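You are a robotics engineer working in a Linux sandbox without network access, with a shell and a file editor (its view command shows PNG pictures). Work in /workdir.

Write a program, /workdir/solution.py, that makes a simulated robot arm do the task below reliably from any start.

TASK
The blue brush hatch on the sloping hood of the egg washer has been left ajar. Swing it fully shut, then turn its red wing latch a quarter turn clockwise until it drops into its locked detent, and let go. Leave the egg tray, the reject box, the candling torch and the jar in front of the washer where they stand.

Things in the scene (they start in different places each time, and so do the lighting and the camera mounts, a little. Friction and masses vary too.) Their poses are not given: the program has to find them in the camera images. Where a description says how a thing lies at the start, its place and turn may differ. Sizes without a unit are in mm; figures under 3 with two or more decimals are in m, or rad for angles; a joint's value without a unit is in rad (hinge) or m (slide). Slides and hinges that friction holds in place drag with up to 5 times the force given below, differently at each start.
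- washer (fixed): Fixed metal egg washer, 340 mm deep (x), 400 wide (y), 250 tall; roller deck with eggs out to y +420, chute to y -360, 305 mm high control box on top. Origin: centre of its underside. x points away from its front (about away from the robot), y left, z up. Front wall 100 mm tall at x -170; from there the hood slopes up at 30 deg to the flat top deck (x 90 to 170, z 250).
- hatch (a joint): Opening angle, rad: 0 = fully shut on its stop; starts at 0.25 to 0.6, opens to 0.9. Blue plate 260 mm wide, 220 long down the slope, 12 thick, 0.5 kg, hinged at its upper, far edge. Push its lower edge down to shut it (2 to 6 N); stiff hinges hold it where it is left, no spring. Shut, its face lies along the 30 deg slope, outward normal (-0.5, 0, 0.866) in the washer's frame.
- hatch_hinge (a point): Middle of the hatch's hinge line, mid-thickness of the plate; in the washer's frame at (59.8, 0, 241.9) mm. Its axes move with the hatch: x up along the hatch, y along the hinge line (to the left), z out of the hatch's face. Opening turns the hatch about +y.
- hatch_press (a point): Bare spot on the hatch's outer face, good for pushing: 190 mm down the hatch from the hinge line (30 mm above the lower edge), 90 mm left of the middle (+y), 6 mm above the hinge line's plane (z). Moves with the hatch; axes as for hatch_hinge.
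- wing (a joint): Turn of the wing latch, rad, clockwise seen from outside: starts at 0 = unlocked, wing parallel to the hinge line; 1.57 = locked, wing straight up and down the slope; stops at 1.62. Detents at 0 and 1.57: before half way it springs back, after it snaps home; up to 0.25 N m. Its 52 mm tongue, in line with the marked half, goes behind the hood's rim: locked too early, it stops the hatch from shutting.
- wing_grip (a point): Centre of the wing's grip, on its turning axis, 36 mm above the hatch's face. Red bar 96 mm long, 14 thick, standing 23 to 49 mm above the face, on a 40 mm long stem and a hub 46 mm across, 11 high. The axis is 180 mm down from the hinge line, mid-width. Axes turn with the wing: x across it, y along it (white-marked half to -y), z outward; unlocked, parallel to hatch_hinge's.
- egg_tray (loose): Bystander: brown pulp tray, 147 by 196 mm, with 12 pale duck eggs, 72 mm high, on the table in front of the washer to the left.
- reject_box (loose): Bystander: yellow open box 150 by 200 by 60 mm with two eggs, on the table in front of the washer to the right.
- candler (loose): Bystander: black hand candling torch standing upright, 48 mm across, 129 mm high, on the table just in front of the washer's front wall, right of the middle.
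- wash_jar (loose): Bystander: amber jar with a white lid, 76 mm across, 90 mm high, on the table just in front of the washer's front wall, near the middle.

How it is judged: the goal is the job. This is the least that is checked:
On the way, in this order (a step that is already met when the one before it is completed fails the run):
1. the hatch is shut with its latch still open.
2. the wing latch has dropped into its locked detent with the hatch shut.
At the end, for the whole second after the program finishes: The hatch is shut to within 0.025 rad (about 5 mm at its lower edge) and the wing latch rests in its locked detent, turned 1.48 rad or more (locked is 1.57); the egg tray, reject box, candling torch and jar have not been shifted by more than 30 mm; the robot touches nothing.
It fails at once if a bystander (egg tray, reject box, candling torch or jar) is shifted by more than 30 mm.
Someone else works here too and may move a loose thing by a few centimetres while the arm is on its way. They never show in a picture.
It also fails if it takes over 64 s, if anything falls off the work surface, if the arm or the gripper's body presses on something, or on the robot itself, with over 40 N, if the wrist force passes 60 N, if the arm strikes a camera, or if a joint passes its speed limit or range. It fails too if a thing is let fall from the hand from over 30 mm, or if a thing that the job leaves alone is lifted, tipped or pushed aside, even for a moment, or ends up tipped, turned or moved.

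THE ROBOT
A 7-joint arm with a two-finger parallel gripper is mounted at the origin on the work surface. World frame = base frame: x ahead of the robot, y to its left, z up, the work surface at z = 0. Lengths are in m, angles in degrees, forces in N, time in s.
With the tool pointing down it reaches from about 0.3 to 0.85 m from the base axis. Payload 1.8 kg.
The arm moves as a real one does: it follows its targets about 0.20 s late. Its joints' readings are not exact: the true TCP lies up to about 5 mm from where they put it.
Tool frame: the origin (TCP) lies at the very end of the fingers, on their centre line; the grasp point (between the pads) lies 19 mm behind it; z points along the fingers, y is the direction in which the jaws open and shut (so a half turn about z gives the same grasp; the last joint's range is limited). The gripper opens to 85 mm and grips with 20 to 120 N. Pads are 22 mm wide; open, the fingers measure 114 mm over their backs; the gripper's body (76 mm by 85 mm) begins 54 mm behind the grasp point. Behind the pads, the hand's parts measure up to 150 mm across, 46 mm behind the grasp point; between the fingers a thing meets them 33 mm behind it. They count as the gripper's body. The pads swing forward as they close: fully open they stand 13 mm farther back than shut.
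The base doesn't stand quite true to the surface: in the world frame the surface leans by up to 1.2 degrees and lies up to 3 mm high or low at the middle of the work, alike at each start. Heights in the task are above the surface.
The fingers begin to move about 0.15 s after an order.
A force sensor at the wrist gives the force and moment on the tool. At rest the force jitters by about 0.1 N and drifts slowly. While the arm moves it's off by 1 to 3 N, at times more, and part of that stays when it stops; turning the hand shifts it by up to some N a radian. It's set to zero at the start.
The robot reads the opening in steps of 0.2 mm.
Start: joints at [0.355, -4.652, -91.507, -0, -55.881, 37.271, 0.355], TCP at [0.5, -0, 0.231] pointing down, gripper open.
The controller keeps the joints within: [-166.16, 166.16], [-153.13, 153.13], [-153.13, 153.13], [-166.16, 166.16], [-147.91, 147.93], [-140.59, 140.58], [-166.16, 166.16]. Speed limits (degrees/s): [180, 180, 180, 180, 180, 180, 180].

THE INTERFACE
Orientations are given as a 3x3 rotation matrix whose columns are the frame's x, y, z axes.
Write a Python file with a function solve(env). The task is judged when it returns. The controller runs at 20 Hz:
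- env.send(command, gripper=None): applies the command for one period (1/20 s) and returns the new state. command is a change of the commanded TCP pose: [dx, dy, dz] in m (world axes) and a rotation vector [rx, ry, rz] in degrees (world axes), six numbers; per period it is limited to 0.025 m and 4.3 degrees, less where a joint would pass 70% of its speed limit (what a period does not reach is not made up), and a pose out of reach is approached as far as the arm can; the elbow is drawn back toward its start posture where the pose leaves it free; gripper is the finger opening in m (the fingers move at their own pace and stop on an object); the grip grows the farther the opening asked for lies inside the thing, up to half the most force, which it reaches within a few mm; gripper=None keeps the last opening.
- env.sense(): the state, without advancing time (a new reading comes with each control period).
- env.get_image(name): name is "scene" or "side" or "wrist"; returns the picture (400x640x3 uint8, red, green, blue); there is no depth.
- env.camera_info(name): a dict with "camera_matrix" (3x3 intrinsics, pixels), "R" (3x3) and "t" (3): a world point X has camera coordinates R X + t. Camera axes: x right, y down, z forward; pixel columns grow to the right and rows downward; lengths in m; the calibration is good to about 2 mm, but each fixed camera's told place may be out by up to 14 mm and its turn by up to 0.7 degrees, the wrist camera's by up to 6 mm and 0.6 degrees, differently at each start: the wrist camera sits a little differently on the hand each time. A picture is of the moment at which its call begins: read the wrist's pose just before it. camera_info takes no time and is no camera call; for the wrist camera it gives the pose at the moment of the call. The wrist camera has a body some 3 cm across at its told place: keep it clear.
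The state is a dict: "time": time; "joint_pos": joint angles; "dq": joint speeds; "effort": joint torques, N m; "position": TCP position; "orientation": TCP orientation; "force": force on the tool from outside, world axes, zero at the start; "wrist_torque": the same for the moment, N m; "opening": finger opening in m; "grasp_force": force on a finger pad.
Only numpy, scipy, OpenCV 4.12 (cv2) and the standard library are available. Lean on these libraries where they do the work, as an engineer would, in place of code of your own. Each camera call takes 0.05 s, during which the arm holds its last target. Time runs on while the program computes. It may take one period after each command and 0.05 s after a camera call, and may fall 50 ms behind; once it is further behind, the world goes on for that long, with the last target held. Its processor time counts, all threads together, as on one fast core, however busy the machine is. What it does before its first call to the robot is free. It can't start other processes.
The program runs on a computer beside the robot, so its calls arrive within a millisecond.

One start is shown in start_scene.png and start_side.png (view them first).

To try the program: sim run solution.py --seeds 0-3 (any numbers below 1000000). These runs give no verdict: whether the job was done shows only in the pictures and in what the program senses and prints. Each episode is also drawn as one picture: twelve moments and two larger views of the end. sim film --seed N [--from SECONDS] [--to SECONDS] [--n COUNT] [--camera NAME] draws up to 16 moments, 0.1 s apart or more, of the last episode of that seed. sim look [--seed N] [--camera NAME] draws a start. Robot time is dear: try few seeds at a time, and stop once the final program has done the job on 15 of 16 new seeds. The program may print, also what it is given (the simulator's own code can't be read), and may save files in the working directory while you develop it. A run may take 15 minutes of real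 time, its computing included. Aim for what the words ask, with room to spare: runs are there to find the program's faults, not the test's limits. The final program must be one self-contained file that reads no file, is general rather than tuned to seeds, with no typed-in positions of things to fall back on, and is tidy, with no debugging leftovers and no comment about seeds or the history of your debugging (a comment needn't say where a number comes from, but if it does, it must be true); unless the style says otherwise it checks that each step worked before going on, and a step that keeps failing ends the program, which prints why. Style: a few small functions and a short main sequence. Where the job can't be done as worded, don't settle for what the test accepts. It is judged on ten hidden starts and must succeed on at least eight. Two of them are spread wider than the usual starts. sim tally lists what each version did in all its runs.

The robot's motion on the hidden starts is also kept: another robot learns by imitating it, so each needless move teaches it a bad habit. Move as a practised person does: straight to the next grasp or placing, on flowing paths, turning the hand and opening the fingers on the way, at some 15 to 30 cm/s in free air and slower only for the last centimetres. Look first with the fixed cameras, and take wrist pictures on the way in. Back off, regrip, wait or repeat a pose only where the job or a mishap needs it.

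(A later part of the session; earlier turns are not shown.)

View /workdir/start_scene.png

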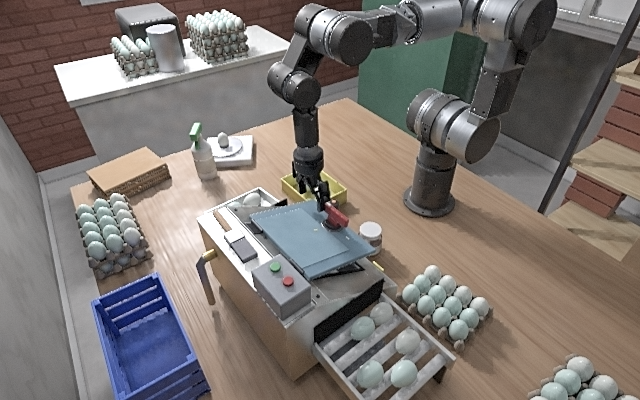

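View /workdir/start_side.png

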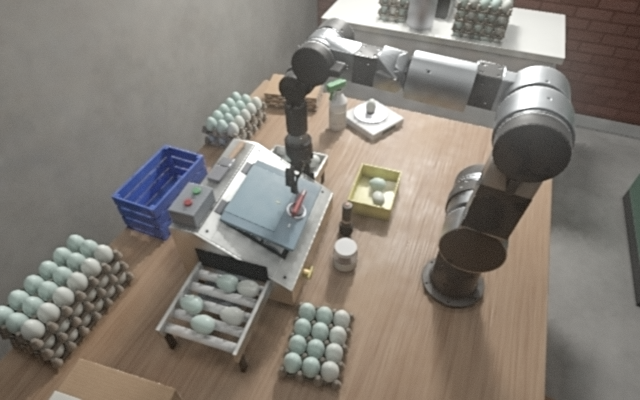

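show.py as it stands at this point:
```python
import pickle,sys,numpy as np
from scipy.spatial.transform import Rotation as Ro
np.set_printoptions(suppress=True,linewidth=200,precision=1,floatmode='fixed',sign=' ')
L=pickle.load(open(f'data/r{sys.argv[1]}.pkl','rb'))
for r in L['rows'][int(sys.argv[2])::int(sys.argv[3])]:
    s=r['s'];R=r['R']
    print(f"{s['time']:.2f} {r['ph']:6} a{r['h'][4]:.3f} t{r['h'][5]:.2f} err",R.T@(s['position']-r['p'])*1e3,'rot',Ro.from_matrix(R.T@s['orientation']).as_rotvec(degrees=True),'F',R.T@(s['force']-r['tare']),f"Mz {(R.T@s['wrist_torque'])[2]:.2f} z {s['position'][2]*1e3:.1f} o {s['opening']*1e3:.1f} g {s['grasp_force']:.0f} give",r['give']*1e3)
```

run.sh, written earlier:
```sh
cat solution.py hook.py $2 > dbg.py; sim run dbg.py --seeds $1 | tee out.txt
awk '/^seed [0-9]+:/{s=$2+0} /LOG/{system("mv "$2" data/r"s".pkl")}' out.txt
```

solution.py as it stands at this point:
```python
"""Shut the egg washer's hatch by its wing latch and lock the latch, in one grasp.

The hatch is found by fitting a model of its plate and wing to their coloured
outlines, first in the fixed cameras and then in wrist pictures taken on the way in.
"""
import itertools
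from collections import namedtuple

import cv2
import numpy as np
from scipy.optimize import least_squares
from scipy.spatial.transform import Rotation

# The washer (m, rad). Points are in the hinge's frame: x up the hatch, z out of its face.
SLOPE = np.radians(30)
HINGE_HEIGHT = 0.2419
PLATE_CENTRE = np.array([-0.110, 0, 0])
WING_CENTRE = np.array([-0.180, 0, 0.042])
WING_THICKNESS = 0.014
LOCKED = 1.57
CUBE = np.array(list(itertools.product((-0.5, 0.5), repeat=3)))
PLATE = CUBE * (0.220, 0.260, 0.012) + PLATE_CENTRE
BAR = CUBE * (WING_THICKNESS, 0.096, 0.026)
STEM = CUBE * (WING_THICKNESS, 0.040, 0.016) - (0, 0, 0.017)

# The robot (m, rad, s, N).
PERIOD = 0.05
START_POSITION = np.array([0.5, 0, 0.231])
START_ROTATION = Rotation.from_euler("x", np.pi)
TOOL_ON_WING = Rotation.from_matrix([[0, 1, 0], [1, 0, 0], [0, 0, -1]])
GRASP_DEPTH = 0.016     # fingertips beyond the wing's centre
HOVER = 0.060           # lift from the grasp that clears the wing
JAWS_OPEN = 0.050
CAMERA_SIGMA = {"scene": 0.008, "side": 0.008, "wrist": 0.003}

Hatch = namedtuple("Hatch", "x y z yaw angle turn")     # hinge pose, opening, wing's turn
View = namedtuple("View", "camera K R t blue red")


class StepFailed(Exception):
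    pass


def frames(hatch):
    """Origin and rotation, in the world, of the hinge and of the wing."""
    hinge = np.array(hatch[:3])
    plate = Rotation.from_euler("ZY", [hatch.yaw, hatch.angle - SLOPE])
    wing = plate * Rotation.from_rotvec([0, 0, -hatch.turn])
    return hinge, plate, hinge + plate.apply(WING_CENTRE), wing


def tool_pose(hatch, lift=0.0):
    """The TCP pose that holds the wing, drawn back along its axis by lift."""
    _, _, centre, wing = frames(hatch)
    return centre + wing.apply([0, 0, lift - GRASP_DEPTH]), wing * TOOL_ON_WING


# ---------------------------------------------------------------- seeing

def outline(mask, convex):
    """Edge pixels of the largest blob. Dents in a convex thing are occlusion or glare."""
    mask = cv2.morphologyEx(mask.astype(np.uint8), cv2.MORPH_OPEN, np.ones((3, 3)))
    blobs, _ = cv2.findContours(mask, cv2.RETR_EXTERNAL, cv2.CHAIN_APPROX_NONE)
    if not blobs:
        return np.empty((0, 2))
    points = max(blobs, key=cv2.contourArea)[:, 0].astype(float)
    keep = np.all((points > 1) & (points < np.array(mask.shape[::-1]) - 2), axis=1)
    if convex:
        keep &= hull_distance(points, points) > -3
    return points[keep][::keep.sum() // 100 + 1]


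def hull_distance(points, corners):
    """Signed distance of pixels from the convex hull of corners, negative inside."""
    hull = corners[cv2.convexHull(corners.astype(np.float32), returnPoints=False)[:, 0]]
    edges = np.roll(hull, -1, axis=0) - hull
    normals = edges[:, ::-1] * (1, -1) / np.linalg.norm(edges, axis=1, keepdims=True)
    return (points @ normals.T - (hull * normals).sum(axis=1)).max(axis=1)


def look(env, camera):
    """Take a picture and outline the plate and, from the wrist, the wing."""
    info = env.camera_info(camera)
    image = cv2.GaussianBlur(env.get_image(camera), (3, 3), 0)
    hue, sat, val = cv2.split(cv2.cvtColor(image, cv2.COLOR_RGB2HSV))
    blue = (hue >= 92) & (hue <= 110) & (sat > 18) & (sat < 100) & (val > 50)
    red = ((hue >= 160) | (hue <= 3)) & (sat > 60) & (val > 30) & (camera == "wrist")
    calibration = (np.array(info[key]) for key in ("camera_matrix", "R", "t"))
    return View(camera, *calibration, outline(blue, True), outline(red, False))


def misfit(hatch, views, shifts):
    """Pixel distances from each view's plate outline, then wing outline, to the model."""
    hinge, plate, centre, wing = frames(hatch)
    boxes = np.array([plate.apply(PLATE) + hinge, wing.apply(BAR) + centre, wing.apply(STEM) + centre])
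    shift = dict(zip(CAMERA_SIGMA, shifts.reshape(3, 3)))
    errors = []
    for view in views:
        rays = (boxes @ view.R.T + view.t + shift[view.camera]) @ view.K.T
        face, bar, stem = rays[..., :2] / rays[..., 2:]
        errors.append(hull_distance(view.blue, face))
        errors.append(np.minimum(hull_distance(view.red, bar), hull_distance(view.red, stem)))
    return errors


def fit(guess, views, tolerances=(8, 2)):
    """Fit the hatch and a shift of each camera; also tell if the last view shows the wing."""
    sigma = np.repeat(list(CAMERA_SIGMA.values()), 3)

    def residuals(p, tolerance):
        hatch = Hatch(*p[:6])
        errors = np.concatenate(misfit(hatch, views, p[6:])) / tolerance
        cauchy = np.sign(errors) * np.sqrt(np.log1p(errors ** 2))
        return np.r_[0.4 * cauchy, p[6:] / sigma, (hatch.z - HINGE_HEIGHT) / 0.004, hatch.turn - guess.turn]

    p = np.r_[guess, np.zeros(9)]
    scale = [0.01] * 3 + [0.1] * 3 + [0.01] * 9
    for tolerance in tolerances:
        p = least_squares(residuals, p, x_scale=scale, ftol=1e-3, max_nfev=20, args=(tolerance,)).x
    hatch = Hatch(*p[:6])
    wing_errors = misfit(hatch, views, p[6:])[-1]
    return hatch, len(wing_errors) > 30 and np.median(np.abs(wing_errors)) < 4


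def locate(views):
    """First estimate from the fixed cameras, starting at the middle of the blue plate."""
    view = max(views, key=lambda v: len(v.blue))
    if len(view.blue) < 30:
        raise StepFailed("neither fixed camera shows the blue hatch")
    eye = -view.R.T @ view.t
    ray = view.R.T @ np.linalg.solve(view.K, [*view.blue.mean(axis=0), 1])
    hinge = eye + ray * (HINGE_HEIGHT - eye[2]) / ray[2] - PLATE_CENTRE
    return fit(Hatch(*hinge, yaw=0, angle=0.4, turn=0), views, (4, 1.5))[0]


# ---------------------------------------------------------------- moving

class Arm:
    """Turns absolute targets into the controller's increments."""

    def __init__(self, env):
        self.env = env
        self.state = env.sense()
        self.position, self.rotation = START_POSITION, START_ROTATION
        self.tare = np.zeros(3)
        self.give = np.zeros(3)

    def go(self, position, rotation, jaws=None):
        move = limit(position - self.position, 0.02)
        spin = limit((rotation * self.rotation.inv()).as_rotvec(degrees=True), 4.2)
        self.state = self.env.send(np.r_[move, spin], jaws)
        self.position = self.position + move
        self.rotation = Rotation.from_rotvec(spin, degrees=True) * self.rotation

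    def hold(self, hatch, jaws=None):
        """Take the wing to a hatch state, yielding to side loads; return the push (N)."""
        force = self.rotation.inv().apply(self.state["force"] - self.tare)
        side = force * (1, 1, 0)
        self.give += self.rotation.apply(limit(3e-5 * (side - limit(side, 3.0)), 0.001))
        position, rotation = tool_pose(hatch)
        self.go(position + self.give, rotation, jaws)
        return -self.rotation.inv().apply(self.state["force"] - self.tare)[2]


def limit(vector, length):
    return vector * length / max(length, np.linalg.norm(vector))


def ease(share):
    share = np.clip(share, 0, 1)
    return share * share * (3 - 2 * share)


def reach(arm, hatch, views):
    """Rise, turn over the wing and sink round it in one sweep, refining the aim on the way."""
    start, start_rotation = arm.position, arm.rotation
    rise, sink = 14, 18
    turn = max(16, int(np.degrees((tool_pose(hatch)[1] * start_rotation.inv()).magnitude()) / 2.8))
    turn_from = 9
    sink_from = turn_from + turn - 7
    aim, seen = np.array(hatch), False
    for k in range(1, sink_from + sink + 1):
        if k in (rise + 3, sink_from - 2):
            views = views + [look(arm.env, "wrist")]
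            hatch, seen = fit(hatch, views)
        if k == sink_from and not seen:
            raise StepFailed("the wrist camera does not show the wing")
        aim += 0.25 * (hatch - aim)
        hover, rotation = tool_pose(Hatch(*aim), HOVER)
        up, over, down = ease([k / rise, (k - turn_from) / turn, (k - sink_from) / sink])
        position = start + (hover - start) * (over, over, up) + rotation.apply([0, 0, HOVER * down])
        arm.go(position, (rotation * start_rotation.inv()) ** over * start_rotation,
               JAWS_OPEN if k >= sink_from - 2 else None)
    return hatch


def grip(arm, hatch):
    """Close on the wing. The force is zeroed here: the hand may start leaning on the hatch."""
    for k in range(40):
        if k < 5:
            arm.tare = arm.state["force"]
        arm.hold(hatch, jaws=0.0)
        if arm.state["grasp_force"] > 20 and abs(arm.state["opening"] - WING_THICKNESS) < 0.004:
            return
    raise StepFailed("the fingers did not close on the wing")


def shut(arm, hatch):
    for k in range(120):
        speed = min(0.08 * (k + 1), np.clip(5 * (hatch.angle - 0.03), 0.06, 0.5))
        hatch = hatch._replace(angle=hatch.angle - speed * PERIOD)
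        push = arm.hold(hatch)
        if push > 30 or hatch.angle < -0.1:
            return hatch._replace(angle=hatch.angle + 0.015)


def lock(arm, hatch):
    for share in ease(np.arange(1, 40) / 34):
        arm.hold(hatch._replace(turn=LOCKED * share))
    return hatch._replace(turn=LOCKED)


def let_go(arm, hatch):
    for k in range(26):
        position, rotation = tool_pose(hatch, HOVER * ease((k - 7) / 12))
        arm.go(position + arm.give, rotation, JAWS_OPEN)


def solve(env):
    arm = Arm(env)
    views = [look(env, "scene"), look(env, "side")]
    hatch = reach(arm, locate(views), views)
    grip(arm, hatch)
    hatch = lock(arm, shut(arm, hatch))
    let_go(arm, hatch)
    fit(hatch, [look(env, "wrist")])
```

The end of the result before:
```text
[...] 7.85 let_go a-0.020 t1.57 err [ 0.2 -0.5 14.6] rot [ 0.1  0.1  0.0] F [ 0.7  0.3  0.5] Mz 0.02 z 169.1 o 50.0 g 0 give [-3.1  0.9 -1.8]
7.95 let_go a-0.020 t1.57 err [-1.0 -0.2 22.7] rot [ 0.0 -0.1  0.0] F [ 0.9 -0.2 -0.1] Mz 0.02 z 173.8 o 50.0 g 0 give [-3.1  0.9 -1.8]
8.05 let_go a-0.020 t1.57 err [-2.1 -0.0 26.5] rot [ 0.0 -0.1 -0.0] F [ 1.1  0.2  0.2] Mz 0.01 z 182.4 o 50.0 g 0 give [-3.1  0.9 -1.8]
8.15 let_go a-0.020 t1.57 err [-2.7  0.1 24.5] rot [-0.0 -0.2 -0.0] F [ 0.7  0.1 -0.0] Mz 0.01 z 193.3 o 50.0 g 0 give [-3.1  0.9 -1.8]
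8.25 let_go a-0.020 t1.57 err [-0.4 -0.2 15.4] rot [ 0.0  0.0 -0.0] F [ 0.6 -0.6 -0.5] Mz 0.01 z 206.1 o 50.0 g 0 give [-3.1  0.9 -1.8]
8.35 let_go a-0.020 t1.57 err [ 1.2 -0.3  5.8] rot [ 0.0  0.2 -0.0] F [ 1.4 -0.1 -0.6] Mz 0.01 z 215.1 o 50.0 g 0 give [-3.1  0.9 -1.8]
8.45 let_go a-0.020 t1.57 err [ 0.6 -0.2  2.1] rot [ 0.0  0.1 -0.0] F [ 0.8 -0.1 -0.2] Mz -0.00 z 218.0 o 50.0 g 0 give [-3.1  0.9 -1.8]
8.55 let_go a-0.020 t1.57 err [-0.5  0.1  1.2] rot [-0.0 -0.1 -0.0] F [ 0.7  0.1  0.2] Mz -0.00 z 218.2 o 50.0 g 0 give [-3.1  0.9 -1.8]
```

```bash
cd /workdir; python3 - <<'E'
s=open('solution.py').read()
s=s[:s.index('# ---------------------------------------------------------------- moving')]
s=s.replace('''GRASP_DEPTH = 0.016 ''','''GRASP_DEPTH = 0.017 ''').replace('''JAWS_OPEN = 0.050
''','''JAWS_OPEN = 0.050
STOP_RISE = 10.0        # rise of the push over the hinges' drag that marks the stop
MAX_PUSH = 45.0
PRESS = 8.0             # push that keeps the hatch on its stop while the wing turns
ATTEMPTS = 3
''').replace('''    view = max(views, key=lambda v: len(v.blue))
    if len(view.blue) < 30:
        raise StepFailed("neither fixed camera shows the blue hatch")
''','''    views = [view for view in views if len(view.blue) > 30]
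    if not views:
        raise StepFailed("neither fixed camera shows the blue hatch")
    view = max(views, key=lambda v: cv2.contourArea(v.blue.astype(np.float32)))
''').replace('''class StepFailed(Exception):
    pass''','''class StepFailed(Exception):
    """A step's check did not pass; the message says why."""''')
s+='''# ---------------------------------------------------------------- moving

def limit(vector, length):
    return vector * length / max(length, np.linalg.norm(vector))


def ease(share):
    share = np.clip(share, 0, 1)
    return share * share * (3 - 2 * share)


class Arm:
    """Turns absolute targets into the controller's increments, one period per call."""

    def __init__(self, env):
        self.env = env
        self.state = env.sense()
        self.position, self.rotation = START_POSITION, START_ROTATION
        self.tare = np.zeros(3)     # force reading of the free hand
        self.give = np.zeros(3)     # how far the hand has yielded to side loads

    def force(self):
        """Contact force in the tool's axes."""
        return (self.state["force"] - self.tare) @ self.state["orientation"]

    def go(self, position, rotation, jaws=None):
        move = limit(position - self.position, 0.02)
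        spin = limit((rotation * self.rotation.inv()).as_rotvec(degrees=True), 4.2)
        self.state = self.env.send(np.r_[move, spin], jaws)
        self.position = self.position + move
        self.rotation = Rotation.from_rotvec(spin, degrees=True) * self.rotation

    def hold(self, hatch):
        """Carry the gripped wing to a hatch state, yielding to side loads; return the push."""
        side = self.force() * (1, 1, 0)
        self.give += self.rotation.apply(3e-5 * (side - limit(side, 3.0)))
        position, rotation = tool_pose(hatch)
        self.go(position + self.give, rotation, jaws=0.0)
        return -self.force()[2]


def reach(arm, hatch, views):
    """Rise, turn over the wing and sink round it in one sweep, refining the aim on the way."""
    start, start_rotation = arm.position, arm.rotation
    degrees = np.degrees((tool_pose(hatch)[1] * start_rotation.inv()).magnitude())
    rise, turn, sink = 14, max(24, int(degrees / 2.8)), 16      # overlapping phases, in periods
    turn_from = rise // 2
    sink_from = turn_from + turn - 7
    aim, seen = np.array(hatch), False
    for k in range(1, sink_from + sink + 1):
        if k in (rise + 3, sink_from - 2):
            views = views + [look(arm.env, "wrist")]
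            hatch, seen = fit(hatch, views)
            seen = seen and abs(hatch.turn) < 0.3
            hatch = hatch._replace(turn=0.0)        # a free wing rests in its detent
        if k == sink_from and not seen:
            raise StepFailed("the wrist camera does not show the unlocked wing")
        aim += 0.25 * (hatch - aim)
        hover, rotation = tool_pose(Hatch(*aim), HOVER)
        up, over, down = ease([k / rise, (k - turn_from) / turn, (k - sink_from) / sink])
        arm.go(start + (hover - start) * (over, over, up) + rotation.apply([0, 0, HOVER * down]),
               (rotation * start_rotation.inv()) ** over * start_rotation,
               JAWS_OPEN if k >= sink_from - 2 else None)
    return hatch


def grip(arm, hatch):
    """Close on the wing. The force is zeroed here, as the hand may start leaning on the hatch."""
    arm.give = np.zeros(3)
    for k in range(30):
        if k < 5:                                   # the fingers are still clear of the wing
            arm.tare = arm.state["force"]
        arm.hold(hatch)
        if arm.state["grasp_force"] > 20 and abs(arm.state["opening"] - WING_THICKNESS) < 0.004:
            return
    raise StepFailed("the fingers did not close on the wing")


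def shut(arm, hatch):
    """Swing the hatch down about its hinge, slowing near the hood, until its stop is felt."""
    pushes, speed = [], 0.0
    while hatch.angle > -0.12:
        speed = min(speed + 0.1, np.clip(5 * (hatch.angle - 0.015), 0.07, 0.6))
        hatch = hatch._replace(angle=hatch.angle - speed * PERIOD)
        pushes.append(arm.hold(hatch))
        if hatch.angle < 0.03 and pushes[-1] > min(min(pushes[-8:]) + STOP_RISE, MAX_PUSH):
            return hatch._replace(angle=hatch.angle + 0.02)     # the target runs ahead of the arm
        if pushes[-1] > MAX_PUSH:
            raise StepFailed("the hatch jammed short of its stop")
    raise StepFailed("the hatch's stop was not felt")


def lock(arm, hatch):
    """Turn the wing a quarter turn clockwise, pressing the hatch lightly on its stop."""
    for share in ease(np.arange(1, 35) / 32):
        push = arm.hold(hatch._replace(turn=LOCKED * share))
        hatch = hatch._replace(angle=hatch.angle + 6e-5 * (push - PRESS))
    return hatch._replace(turn=LOCKED)


def let_go(arm):
    """Open the fingers and draw straight back from the wing."""
    start, rotation = arm.position, arm.rotation
    for share in ease(np.arange(-2, 16) / 11):
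        arm.go(start - rotation.apply([0, 0, HOVER * share]), rotation, JAWS_OPEN)


def check_locked(env, hatch):
    """Confirm the result in a wrist picture, allowing for the fit's error in the opening."""
    hatch, seen = fit(hatch._replace(angle=0.0), [look(env, "wrist")])
    if not seen or hatch.turn < 1.48 or hatch.angle > 0.05:
        raise StepFailed("the wrist camera does not show the hatch shut and locked")


def solve(env):
    arm = Arm(env)
    for attempt in range(1, ATTEMPTS + 1):
        try:
            views = [look(env, "scene"), look(env, "side")]
            hatch = reach(arm, locate(views), views)
            try:
                grip(arm, hatch)
                hatch = shut(arm, hatch)
                hatch = lock(arm, hatch)
            finally:
                let_go(arm)
            check_locked(env, hatch)
            print("The hatch is shut and locked.")
            return
        except StepFailed as why:
            print(f"Attempt {attempt} of {ATTEMPTS} failed: {why}.")
'''
open('solution.py','w').write(s)
E
cat > summ.py <<'E'
import pickle,sys,numpy as np,cv2
from solution import *
np.set_printoptions(suppress=True,linewidth=200,precision=1)
ims=[]
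for sd in sys.argv[1:]:
    L=pickle.load(open(f'data/r{sd}.pkl','rb'));R=L['rows']
    tare=[r for r in R if r['ph']=='shut'][0]['tare']
    F=lambda ph:np.array([(r['s']['force']-tare)@r['s']['orientation'] for r in R if r['ph']==ph])
    n=lambda a:np.linalg.norm(a,axis=1)
    sh=[r for r in R if r['ph']=='shut']
    print(sd,f"preload {np.linalg.norm(tare):.1f} rise {n(F('reach'))[:14].max():.1f} later {n(F('reach'))[14:].max():.1f} grip {n(F('grip')).max():.1f} drag {-np.median(F('shut')[:,2]):.1f} side {n(F('shut')[:,:2]).max():.1f} stop@{sh[-1]['h'][4]:.3f} lock push {-F('lock')[:,2].min():.1f}..{-F('lock')[:,2].max():.1f} side {n(F('lock')[:,:2]).max():.1f} retreat {n(F('let_go'))[6:].max():.1f} end angle {L['fits'][-1][4]:.3f} turn {L['fits'][-1][5]:.3f}",R[-1]['s']['joint_pos'].round())
    ims.append(cv2.putText(cv2.resize(L['ims'][-1][2][...,::-1],(480,300)),sd,(5,25),0,1,(0,0,255),2))
while len(ims)%4: ims.append(ims[0]*0)
cv2.imwrite('m0.png',np.vstack([np.hstack(ims[i:i+4]) for i in range(0,len(ims),4)]))
E
sh run.sh 0,5,10,15,21,27; python3 summ.py 0 5 10 15 21 27
```

View /workdir/m0.png

```text
seed 0: ran (8.6 s)
  peaks (forces smoothed over 0.04 s; joint_speed as a share of its limit): {'wrist_N': 27.13, 'joint_speed': 0.47}
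  printed:
    fit [ 0.6536  0.0095  0.241  -0.0336  0.4448  0.    ] False wing [0.4709 0.0156 0.2687]
    fit [ 0.6575  0.0037  0.2381  0.0067  0.4134 -0.0375] True wing [0.474  0.0025 0.2601]
    fit [ 0.6607  0.0051  0.2387  0.0073  0.4119 -0.0027] True wing [0.4772 0.0038 0.2603]
    fit [0.6599 0.0029 0.2383 0.0094 0.0009 1.5727] True wing [0.483  0.0012 0.1848]
    The hatch is shut and locked.
    LOG data/r_89494504.pkl
seed 5: ran (8.5 s)
  peaks (forces smoothed over 0.04 s; joint_speed as a share of its limit): {'wrist_N': 16.71, 'joint_speed': 0.49}
  printed:
    fit [ 0.6538 -0.1128  0.2412 -0.1705  0.276   0.    ] False wing [ 0.4716 -0.0815  0.2378]
    fit [ 0.652  -0.1124  0.2387 -0.1889  0.2903 -0.0086] True wing [ 0.4704 -0.0777  0.2379]
    fit [ 0.6473 -0.1098  0.2387 -0.1872  0.288   0.0161] True wing [ 0.4657 -0.0754  0.2376]
    fit [ 0.6501 -0.1131  0.2396 -0.1914 -0.0277  1.5596] True wing [ 0.478  -0.0797  0.1811]
    The hatch is shut and locked.
    LOG data/r_84883036.pkl
seed 10: ran (9.1 s)
  peaks (forces smoothed over 0.04 s; joint_speed as a share of its limit): {'wrist_N': 16.48, 'joint_speed': 0.48}
  printed:
    fit [0.7063 0.0292 0.2401 0.1413 0.4146 0.    ] False wing [0.5246 0.0034 0.2623]
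    fit [ 0.702   0.0238  0.236   0.172   0.4108 -0.033 ] True wing [ 0.5211 -0.0076  0.2575]
    fit [0.7035 0.0208 0.2365 0.1764 0.4014 0.0483] True wing [ 0.5226 -0.0114  0.2562]
    fit [ 0.7048  0.0242  0.2356  0.1841 -0.0015  1.5767] True wing [ 0.531  -0.0082  0.1817]
    The hatch is shut and locked.
    LOG data/r_96787493.pkl
seed 15: ran (8.75 s)
  peaks (forces smoothed over 0.04 s; joint_speed as a share of its limit): {'wrist_N': 21.0, 'joint_speed': 0.46}
  printed:
    fit [ 0.6786  0.1366  0.2403 -0.0728  0.367   0.    ] False wing [0.4948 0.15   0.2537]
    fit [ 0.679   0.1378  0.2402 -0.1113  0.4099 -0.1196] True wing [0.4966 0.1582 0.2615]
    fit [ 0.678   0.136   0.2396 -0.1012  0.4209 -0.1273] True wing [0.4955 0.1545 0.263 ]
    fit [ 0.6801  0.1365  0.2385 -0.1058 -0.0132  1.555 ] True wing [0.5049 0.1551 0.1825]
    The hatch is shut and locked.
    LOG data/r_89677121.pkl
seed 21: ran (8.85 s)
  peaks (forces smoothed over 0.04 s; joint_speed as a share of its limit): {'wrist_N': 25.68, 'joint_speed': 0.46}
  printed:
    fit [ 0.7177  0.058   0.2401 -0.1366  0.4183 -0.    ] False wing [0.5359 0.083  0.2629]
    fit [ 0.7226  0.0638  0.2387 -0.1452  0.4318 -0.0359] True wing [0.5414 0.0903 0.264 ]
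    fit [ 0.723   0.0656  0.241  -0.1419  0.4203 -0.0528] True wing [0.5415 0.0916 0.2642]
    fit [ 0.7221  0.0642  0.2395 -0.1423 -0.018   1.5651] True wing [0.548  0.0891 0.1827]
    The hatch is shut and locked.
    LOG data/r_83876017.pkl
seed 27: ran (9.4 s)
  peaks (forces smoothed over 0.04 s; joint_speed as a share of its limit): {'wrist_N': 14.34, 'joint_speed': 0.46}
  printed:
    fit [0.6143 0.1931 0.2394 0.4462 0.3638 0.    ] False wing [0.4479 0.1135 0.2522]
    fit [ 0.6163  0.182   0.2374  0.4078  0.3822 -0.07  ] True wing [0.4472 0.109  0.2537]
    fit [0.6156 0.1857 0.2378 0.4141 0.3815 0.0609] True wing [0.447  0.1117 0.2539]
    fit [ 0.6185  0.1807  0.236   0.4137 -0.0177  1.563 ] True wing [0.4574 0.11   0.1793]
    The hatch is shut and locked.
    LOG data/r_97199779.pkl
seed 0 drawn, picture: /workdir/pics/film_17_0.png
seed 5 drawn, picture: /workdir/pics/film_17_5.png
seed 10 drawn, picture: /workdir/pics/film_17_10.png
seed 15 drawn, picture: /workdir/pics/film_17_15.png
seed 21 drawn, picture: /workdir/pics/film_17_21.png
seed 27 drawn, picture: /workdir/pics/film_17_27.png
6 run
0 preload 4.1 rise 4.9 later 3.5 grip 4.6 drag 6.0 side 6.4 stop@-0.019 lock push 26.2..8.4 side 6.3 retreat 4.1 end angle 0.001 turn 1.573 [   1.  -44. -127.   -0.  -59.    9.    1.]
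5 preload 1.5 rise 2.2 later 2.3 grip 6.4 drag 2.5 side 4.9 stop@-0.034 lock push 16.8..4.3 side 5.0 retreat 2.3 end angle -0.028 turn 1.560 [  -7.  -47. -129.   -2.  -59.    8.    4.]
10 preload 0.9 rise 1.5 later 1.7 grip 8.1 drag -1.7 side 6.7 stop@-0.041 lock push 17.1..0.6 side 3.8 retreat 1.7 end angle -0.002 turn 1.577 [ -11.  -34. -122.   12.  -54.    9.  -23.]
15 preload 1.0 rise 1.8 later 1.5 grip 9.5 drag 2.9 side 8.2 stop@-0.032 lock push 21.1..-0.6 side 10.8 retreat 2.1 end angle -0.013 turn 1.555 [  34.  -32. -122.  -21.  -51.   15.   44.]
21 preload 0.9 rise 1.9 later 1.8 grip 6.7 drag 3.8 side 5.8 stop@-0.043 lock push 25.1..1.4 side 6.4 retreat 2.5 end angle -0.018 turn 1.565 [  23.  -29. -121.  -18.  -49.   13.   36.]
27 preload 1.5 rise 2.1 later 2.4 grip 6.2 drag -1.7 side 8.4 stop@-0.047 lock push 15.0..2.8 side 4.5 retreat 2.6 end angle -0.018 turn 1.563 [   3.  -48. -129.   11.  -62.    6.  -22.]
```

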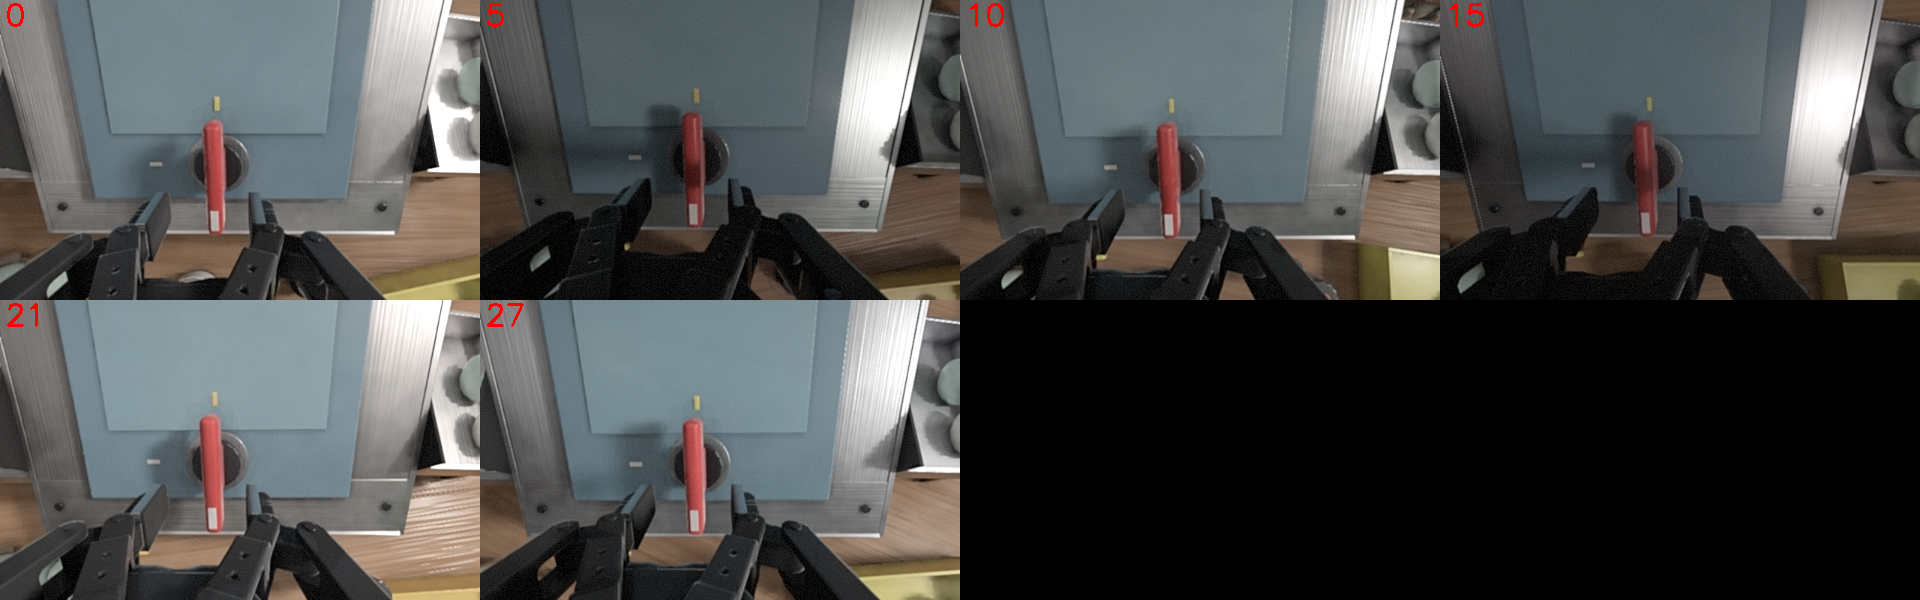

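```bash
cd /workdir; cat > ov.py <<'E'
import pickle,sys
from solution import *
class E:
    def __init__(s,i,im): s.i,s.im=i,im
    def camera_info(s,n): return s.i
    def get_image(s,n): return s.im
if __name__=='__main__':
  rows=[]
  for sd in sys.argv[1:]:
    L=pickle.load(open(f'data/r{sd}.pkl','rb'));r=[]
    for n,i,im in L['ims'][2:5]:
        v=look(E(i,im),n);o=im.copy()
        for P,c in((v.blue,(0,255,0)),(v.red,(255,255,0))):
            for q in P: cv2.circle(o,(int(q[0]),int(q[1])),1,c,-1)
        r.append(o)
    rows.append(np.hstack(r))
  cv2.imwrite('m0.png',np.vstack(rows)[...,::-1])
E
python3 ov.py 5 15 21 27; python3 show.py 15 88 1 | head -40
```

View /workdir/m0.png

```text
4.65 shut   a-0.022 t0.00 err [ 0.3 -0.0 -2.6] rot [ 0.8  0.0  0.0] F [-1.8  3.6 -2.9] Mz -0.21 z 170.5 o 12.9 g 67 give [ 1.5 -1.2  0.6]
4.70 shut   a-0.025 t0.00 err [ 0.3 -0.1 -2.6] rot [ 0.8  0.0 -0.0] F [-1.6  3.6 -3.1] Mz -0.20 z 169.9 o 12.9 g 67 give [ 1.5 -1.2  0.6]
4.75 shut   a-0.029 t0.00 err [ 0.3 -0.0 -3.1] rot [ 0.8 -0.0  0.0] F [ -1.2   2.5 -11.6] Mz -0.20 z 169.8 o 12.9 g 68 give [ 1.6 -1.2  0.6]
4.80 shut   a-0.032 t0.00 err [ 0.3  0.1 -3.7] rot [ 0.9 -0.0  0.0] F [ -1.3   1.9 -17.3] Mz -0.21 z 169.7 o 12.9 g 69 give [ 1.6 -1.2  0.6]
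4.85 lock   a-0.012 t0.00 err [ 0.3 -0.4 -0.1] rot [-0.4 -0.0 -0.2] F [ -1.7   1.0 -21.0] Mz -0.20 z 169.7 o 12.9 g 69 give [ 1.6 -1.2  0.6]
4.90 lock   a-0.012 t0.02 err [ 0.3 -0.5  0.0] rot [-0.6 -0.0 -1.0] F [ -2.1   1.4 -20.3] Mz -0.19 z 169.7 o 12.9 g 69 give [ 1.6 -1.2  0.6]
4.95 lock   a-0.011 t0.04 err [ 0.3 -0.5  0.2] rot [-0.6 -0.0 -2.2] F [ -1.5   0.5 -21.1] Mz -0.19 z 169.7 o 12.9 g 69 give [ 1.6 -1.2  0.6]
5.00 lock   a-0.010 t0.07 err [ 0.3 -0.5  0.3] rot [-0.6 -0.0 -3.7] F [ -2.6   2.5 -18.8] Mz -0.27 z 169.7 o 12.9 g 69 give [ 1.6 -1.2  0.6]
5.05 lock   a-0.009 t0.10 err [ 0.4 -0.6  0.4] rot [-0.6  0.0 -5.2] F [ -3.8   4.7 -11.8] Mz -0.35 z 169.8 o 12.9 g 68 give [ 1.6 -1.2  0.6]
5.10 lock   a-0.009 t0.14 err [ 0.4 -0.6  0.4] rot [-0.6  0.1 -6.6] F [-3.3  5.8 -7.1] Mz -0.36 z 169.8 o 12.9 g 67 give [ 1.6 -1.3  0.7]
5.15 lock   a-0.009 t0.19 err [ 0.4 -0.7  0.3] rot [-0.5  0.1 -8.0] F [-2.3  6.6 -3.0] Mz -0.36 z 169.9 o 12.9 g 67 give [ 1.7 -1.4  0.7]
5.20 lock   a-0.010 t0.25 err [ 0.4 -0.7  0.2] rot [-0.5  0.1 -9.3] F [-1.4  7.6 -0.6] Mz -0.38 z 169.9 o 12.9 g 67 give [ 1.8 -1.5  0.8]
5.25 lock   a-0.010 t0.30 err [ 0.5 -0.8  0.2] rot [ -0.4   0.1 -10.5] F [-1.3  7.9 -0.3] Mz -0.38 z 170.0 o 12.9 g 67 give [ 1.9 -1.6  0.8]
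5.30 lock   a-0.010 t0.36 err [ 0.5 -0.8  0.1] rot [ -0.4   0.2 -11.7] F [-0.4  8.0 -0.7] Mz -0.38 z 170.1 o 12.9 g 67 give [ 1.9 -1.7  0.9]
5.35 lock   a-0.011 t0.43 err [ 0.5 -0.8  0.0] rot [ -0.3   0.2 -12.7] F [-0.2  8.5 -0.9] Mz -0.37 z 170.1 o 12.9 g 67 give [ 2.0 -1.8  1.0]
5.40 lock   a-0.011 t0.50 err [ 0.5 -0.8 -0.1] rot [ -0.3   0.1 -13.6] F [ 0.4  8.0 -1.9] Mz -0.39 z 170.2 o 12.9 g 67 give [ 2.1 -1.9  1.0]
5.45 lock   a-0.012 t0.57 err [ 0.5 -0.8 -0.1] rot [ -0.2   0.1 -14.3] F [ 0.6  7.0 -2.2] Mz -0.36 z 170.3 o 12.9 g 67 give [ 2.2 -2.0  1.1]
5.50 lock   a-0.012 t0.64 err [ 0.5 -0.8 -0.2] rot [ -0.2   0.1 -15.0] F [ 0.7  6.8 -2.5] Mz -0.37 z 170.4 o 12.9 g 67 give [ 2.3 -2.1  1.1]
5.55 lock   a-0.012 t0.71 err [ 0.5 -0.8 -0.2] rot [ -0.2   0.1 -15.5] F [ 1.0  6.5 -2.6] Mz -0.36 z 170.5 o 12.9 g 67 give [ 2.4 -2.2  1.2]
5.60 lock   a-0.013 t0.79 err [ 0.6 -0.7 -0.3] rot [ -0.2   0.1 -15.9] F [ 0.2  6.8 -1.6] Mz -0.32 z 170.6 o 12.9 g 67 give [ 2.4 -2.2  1.2]
5.65 lock   a-0.013 t0.86 err [ 0.6 -0.7 -0.4] rot [ -0.2   0.1 -16.1] F [ 1.4  6.3 -0.6] Mz -0.32 z 170.7 o 12.9 g 67 give [ 2.5 -2.3  1.2]
5.70 lock   a-0.014 t0.93 err [ 0.6 -0.6 -0.5] rot [ -0.2   0.0 -16.2] F [ 1.6  6.6  0.6] Mz -0.29 z 170.8 o 12.9 g 66 give [ 2.5 -2.4  1.3]
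5.75 lock   a-0.014 t1.00 err [ 0.6 -0.5 -0.6] rot [ -0.2   0.0 -16.3] F [ 1.7  6.9  0.1] Mz -0.28 z 170.9 o 12.9 g 66 give [ 2.5 -2.5  1.3]
5.80 lock   a-0.015 t1.07 err [ 0.7 -0.5 -0.7] rot [ -0.2   0.0 -16.1] F [ 2.7  7.1 -0.3] Mz -0.27 z 170.9 o 12.9 g 67 give [ 2.6 -2.6  1.3]
5.85 lock   a-0.015 t1.14 err [ 0.7 -0.5 -0.8] rot [ -0.1   0.0 -15.9] F [ 2.4  7.7 -0.1] Mz -0.25 z 171.0 o 12.9 g 67 give [ 2.6 -2.8  1.4]
5.90 lock   a-0.015 t1.21 err [ 0.7 -0.4 -0.9] rot [ -0.1   0.1 -15.5] F [ 4.2  7.4 -0.5] Mz -0.22 z 171.1 o 12.9 g 67 give [ 2.7 -2.9  1.4]
5.95 lock   a-0.016 t1.27 err [ 0.7 -0.4 -0.9] rot [ -0.1   0.1 -15.0] F [ 4.3  7.8 -0.8] Mz -0.19 z 171.1 o 12.9 g 67 give [ 2.8 -3.0  1.4]
6.00 lock   a-0.016 t1.32 err [ 0.7 -0.4 -1.0] rot [ -0.1   0.1 -14.4] F [ 5.0  7.1 -1.9] Mz -0.19 z 171.2 o 12.9 g 67 give [ 2.8 -3.2  1.5]
6.05 lock   a-0.017 t1.38 err [ 0.6 -0.4 -1.1] rot [ -0.1   0.1 -13.6] F [ 6.4  7.5 -2.9] Mz -0.17 z 171.2 o 12.9 g 67 give [ 2.9 -3.4  1.5]
6.10 lock   a-0.017 t1.43 err [ 0.6 -0.4 -1.1] rot [ -0.1   0.1 -12.7] F [ 6.2  7.8 -2.6] Mz -0.16 z 171.3 o 12.9 g 67 give [ 3.0 -3.5  1.6]
6.15 lock   a-0.017 t1.47 err [ 0.5 -0.5 -1.2] rot [ -0.1   0.1 -11.7] F [ 7.5  7.6 -3.6] Mz -0.15 z 171.3 o 12.9 g 67 give [ 3.1 -3.7  1.7]
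6.20 lock   a-0.018 t1.50 err [ 0.4 -0.5 -1.2] rot [ -0.1   0.1 -10.6] F [ 7.3  7.3 -4.5] Mz -0.13 z 171.3 o 12.9 g 67 give [ 3.2 -3.9  1.7]
6.25 lock   a-0.018 t1.53 err [ 0.3 -0.5 -1.3] rot [-0.1  0.1 -9.4] F [ 8.1  7.1 -4.7] Mz -0.12 z 171.3 o 12.9 g 67 give [ 3.3 -4.1  1.8]
6.30 lock   a-0.018 t1.55 err [ 0.1 -0.6 -1.3] rot [-0.1  0.1 -8.0] F [ 7.3  6.9 -5.9] Mz -0.09 z 171.3 o 12.9 g 67 give [ 3.4 -4.3  1.9]
6.35 lock   a-0.018 t1.57 err [ 0.0 -0.6 -1.3] rot [-0.1  0.1 -6.5] F [ 7.1  6.0 -6.2] Mz -0.08 z 171.4 o 12.9 g 67 give [ 3.5 -4.4  2.0]
6.40 lock   a-0.018 t1.57 err [-0.1 -0.6 -1.4] rot [-0.1  0.1 -4.9] F [ 6.7  6.2 -6.3] Mz -0.08 z 171.4 o 12.9 g 67 give [ 3.6 -4.6  2.0]
6.45 lock   a-0.018 t1.57 err [-0.2 -0.7 -1.4] rot [-0.1  0.0 -3.4] F [ 6.1  5.4 -7.5] Mz -0.07 z 171.3 o 12.9 g 67 give [ 3.7 -4.7  2.1]
6.50 lock   a-0.018 t1.57 err [-0.3 -0.7 -1.4] rot [-0.1  0.0 -2.4] F [ 5.3  4.8 -7.6] Mz -0.08 z 171.4 o 12.9 g 68 give [ 3.7 -4.9  2.2]
6.55 let_go a0.000 t0.00 err [-0.3 -0.7 -1.4] rot [-0.1  0.0 -1.7] F [ 4.9  4.5 -8.4] Mz -0.07 z 171.4 o 12.9 g 68 give [ 3.7 -4.9  2.2]
6.60 let_go a0.000 t0.00 err [-0.3 -0.6 -1.4] rot [-0.1  0.0 -1.2] F [ 4.7  3.9 -8.9] Mz -0.07 z 171.3 o 12.9 g 68 give [ 3.7 -4.9  2.2]
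```

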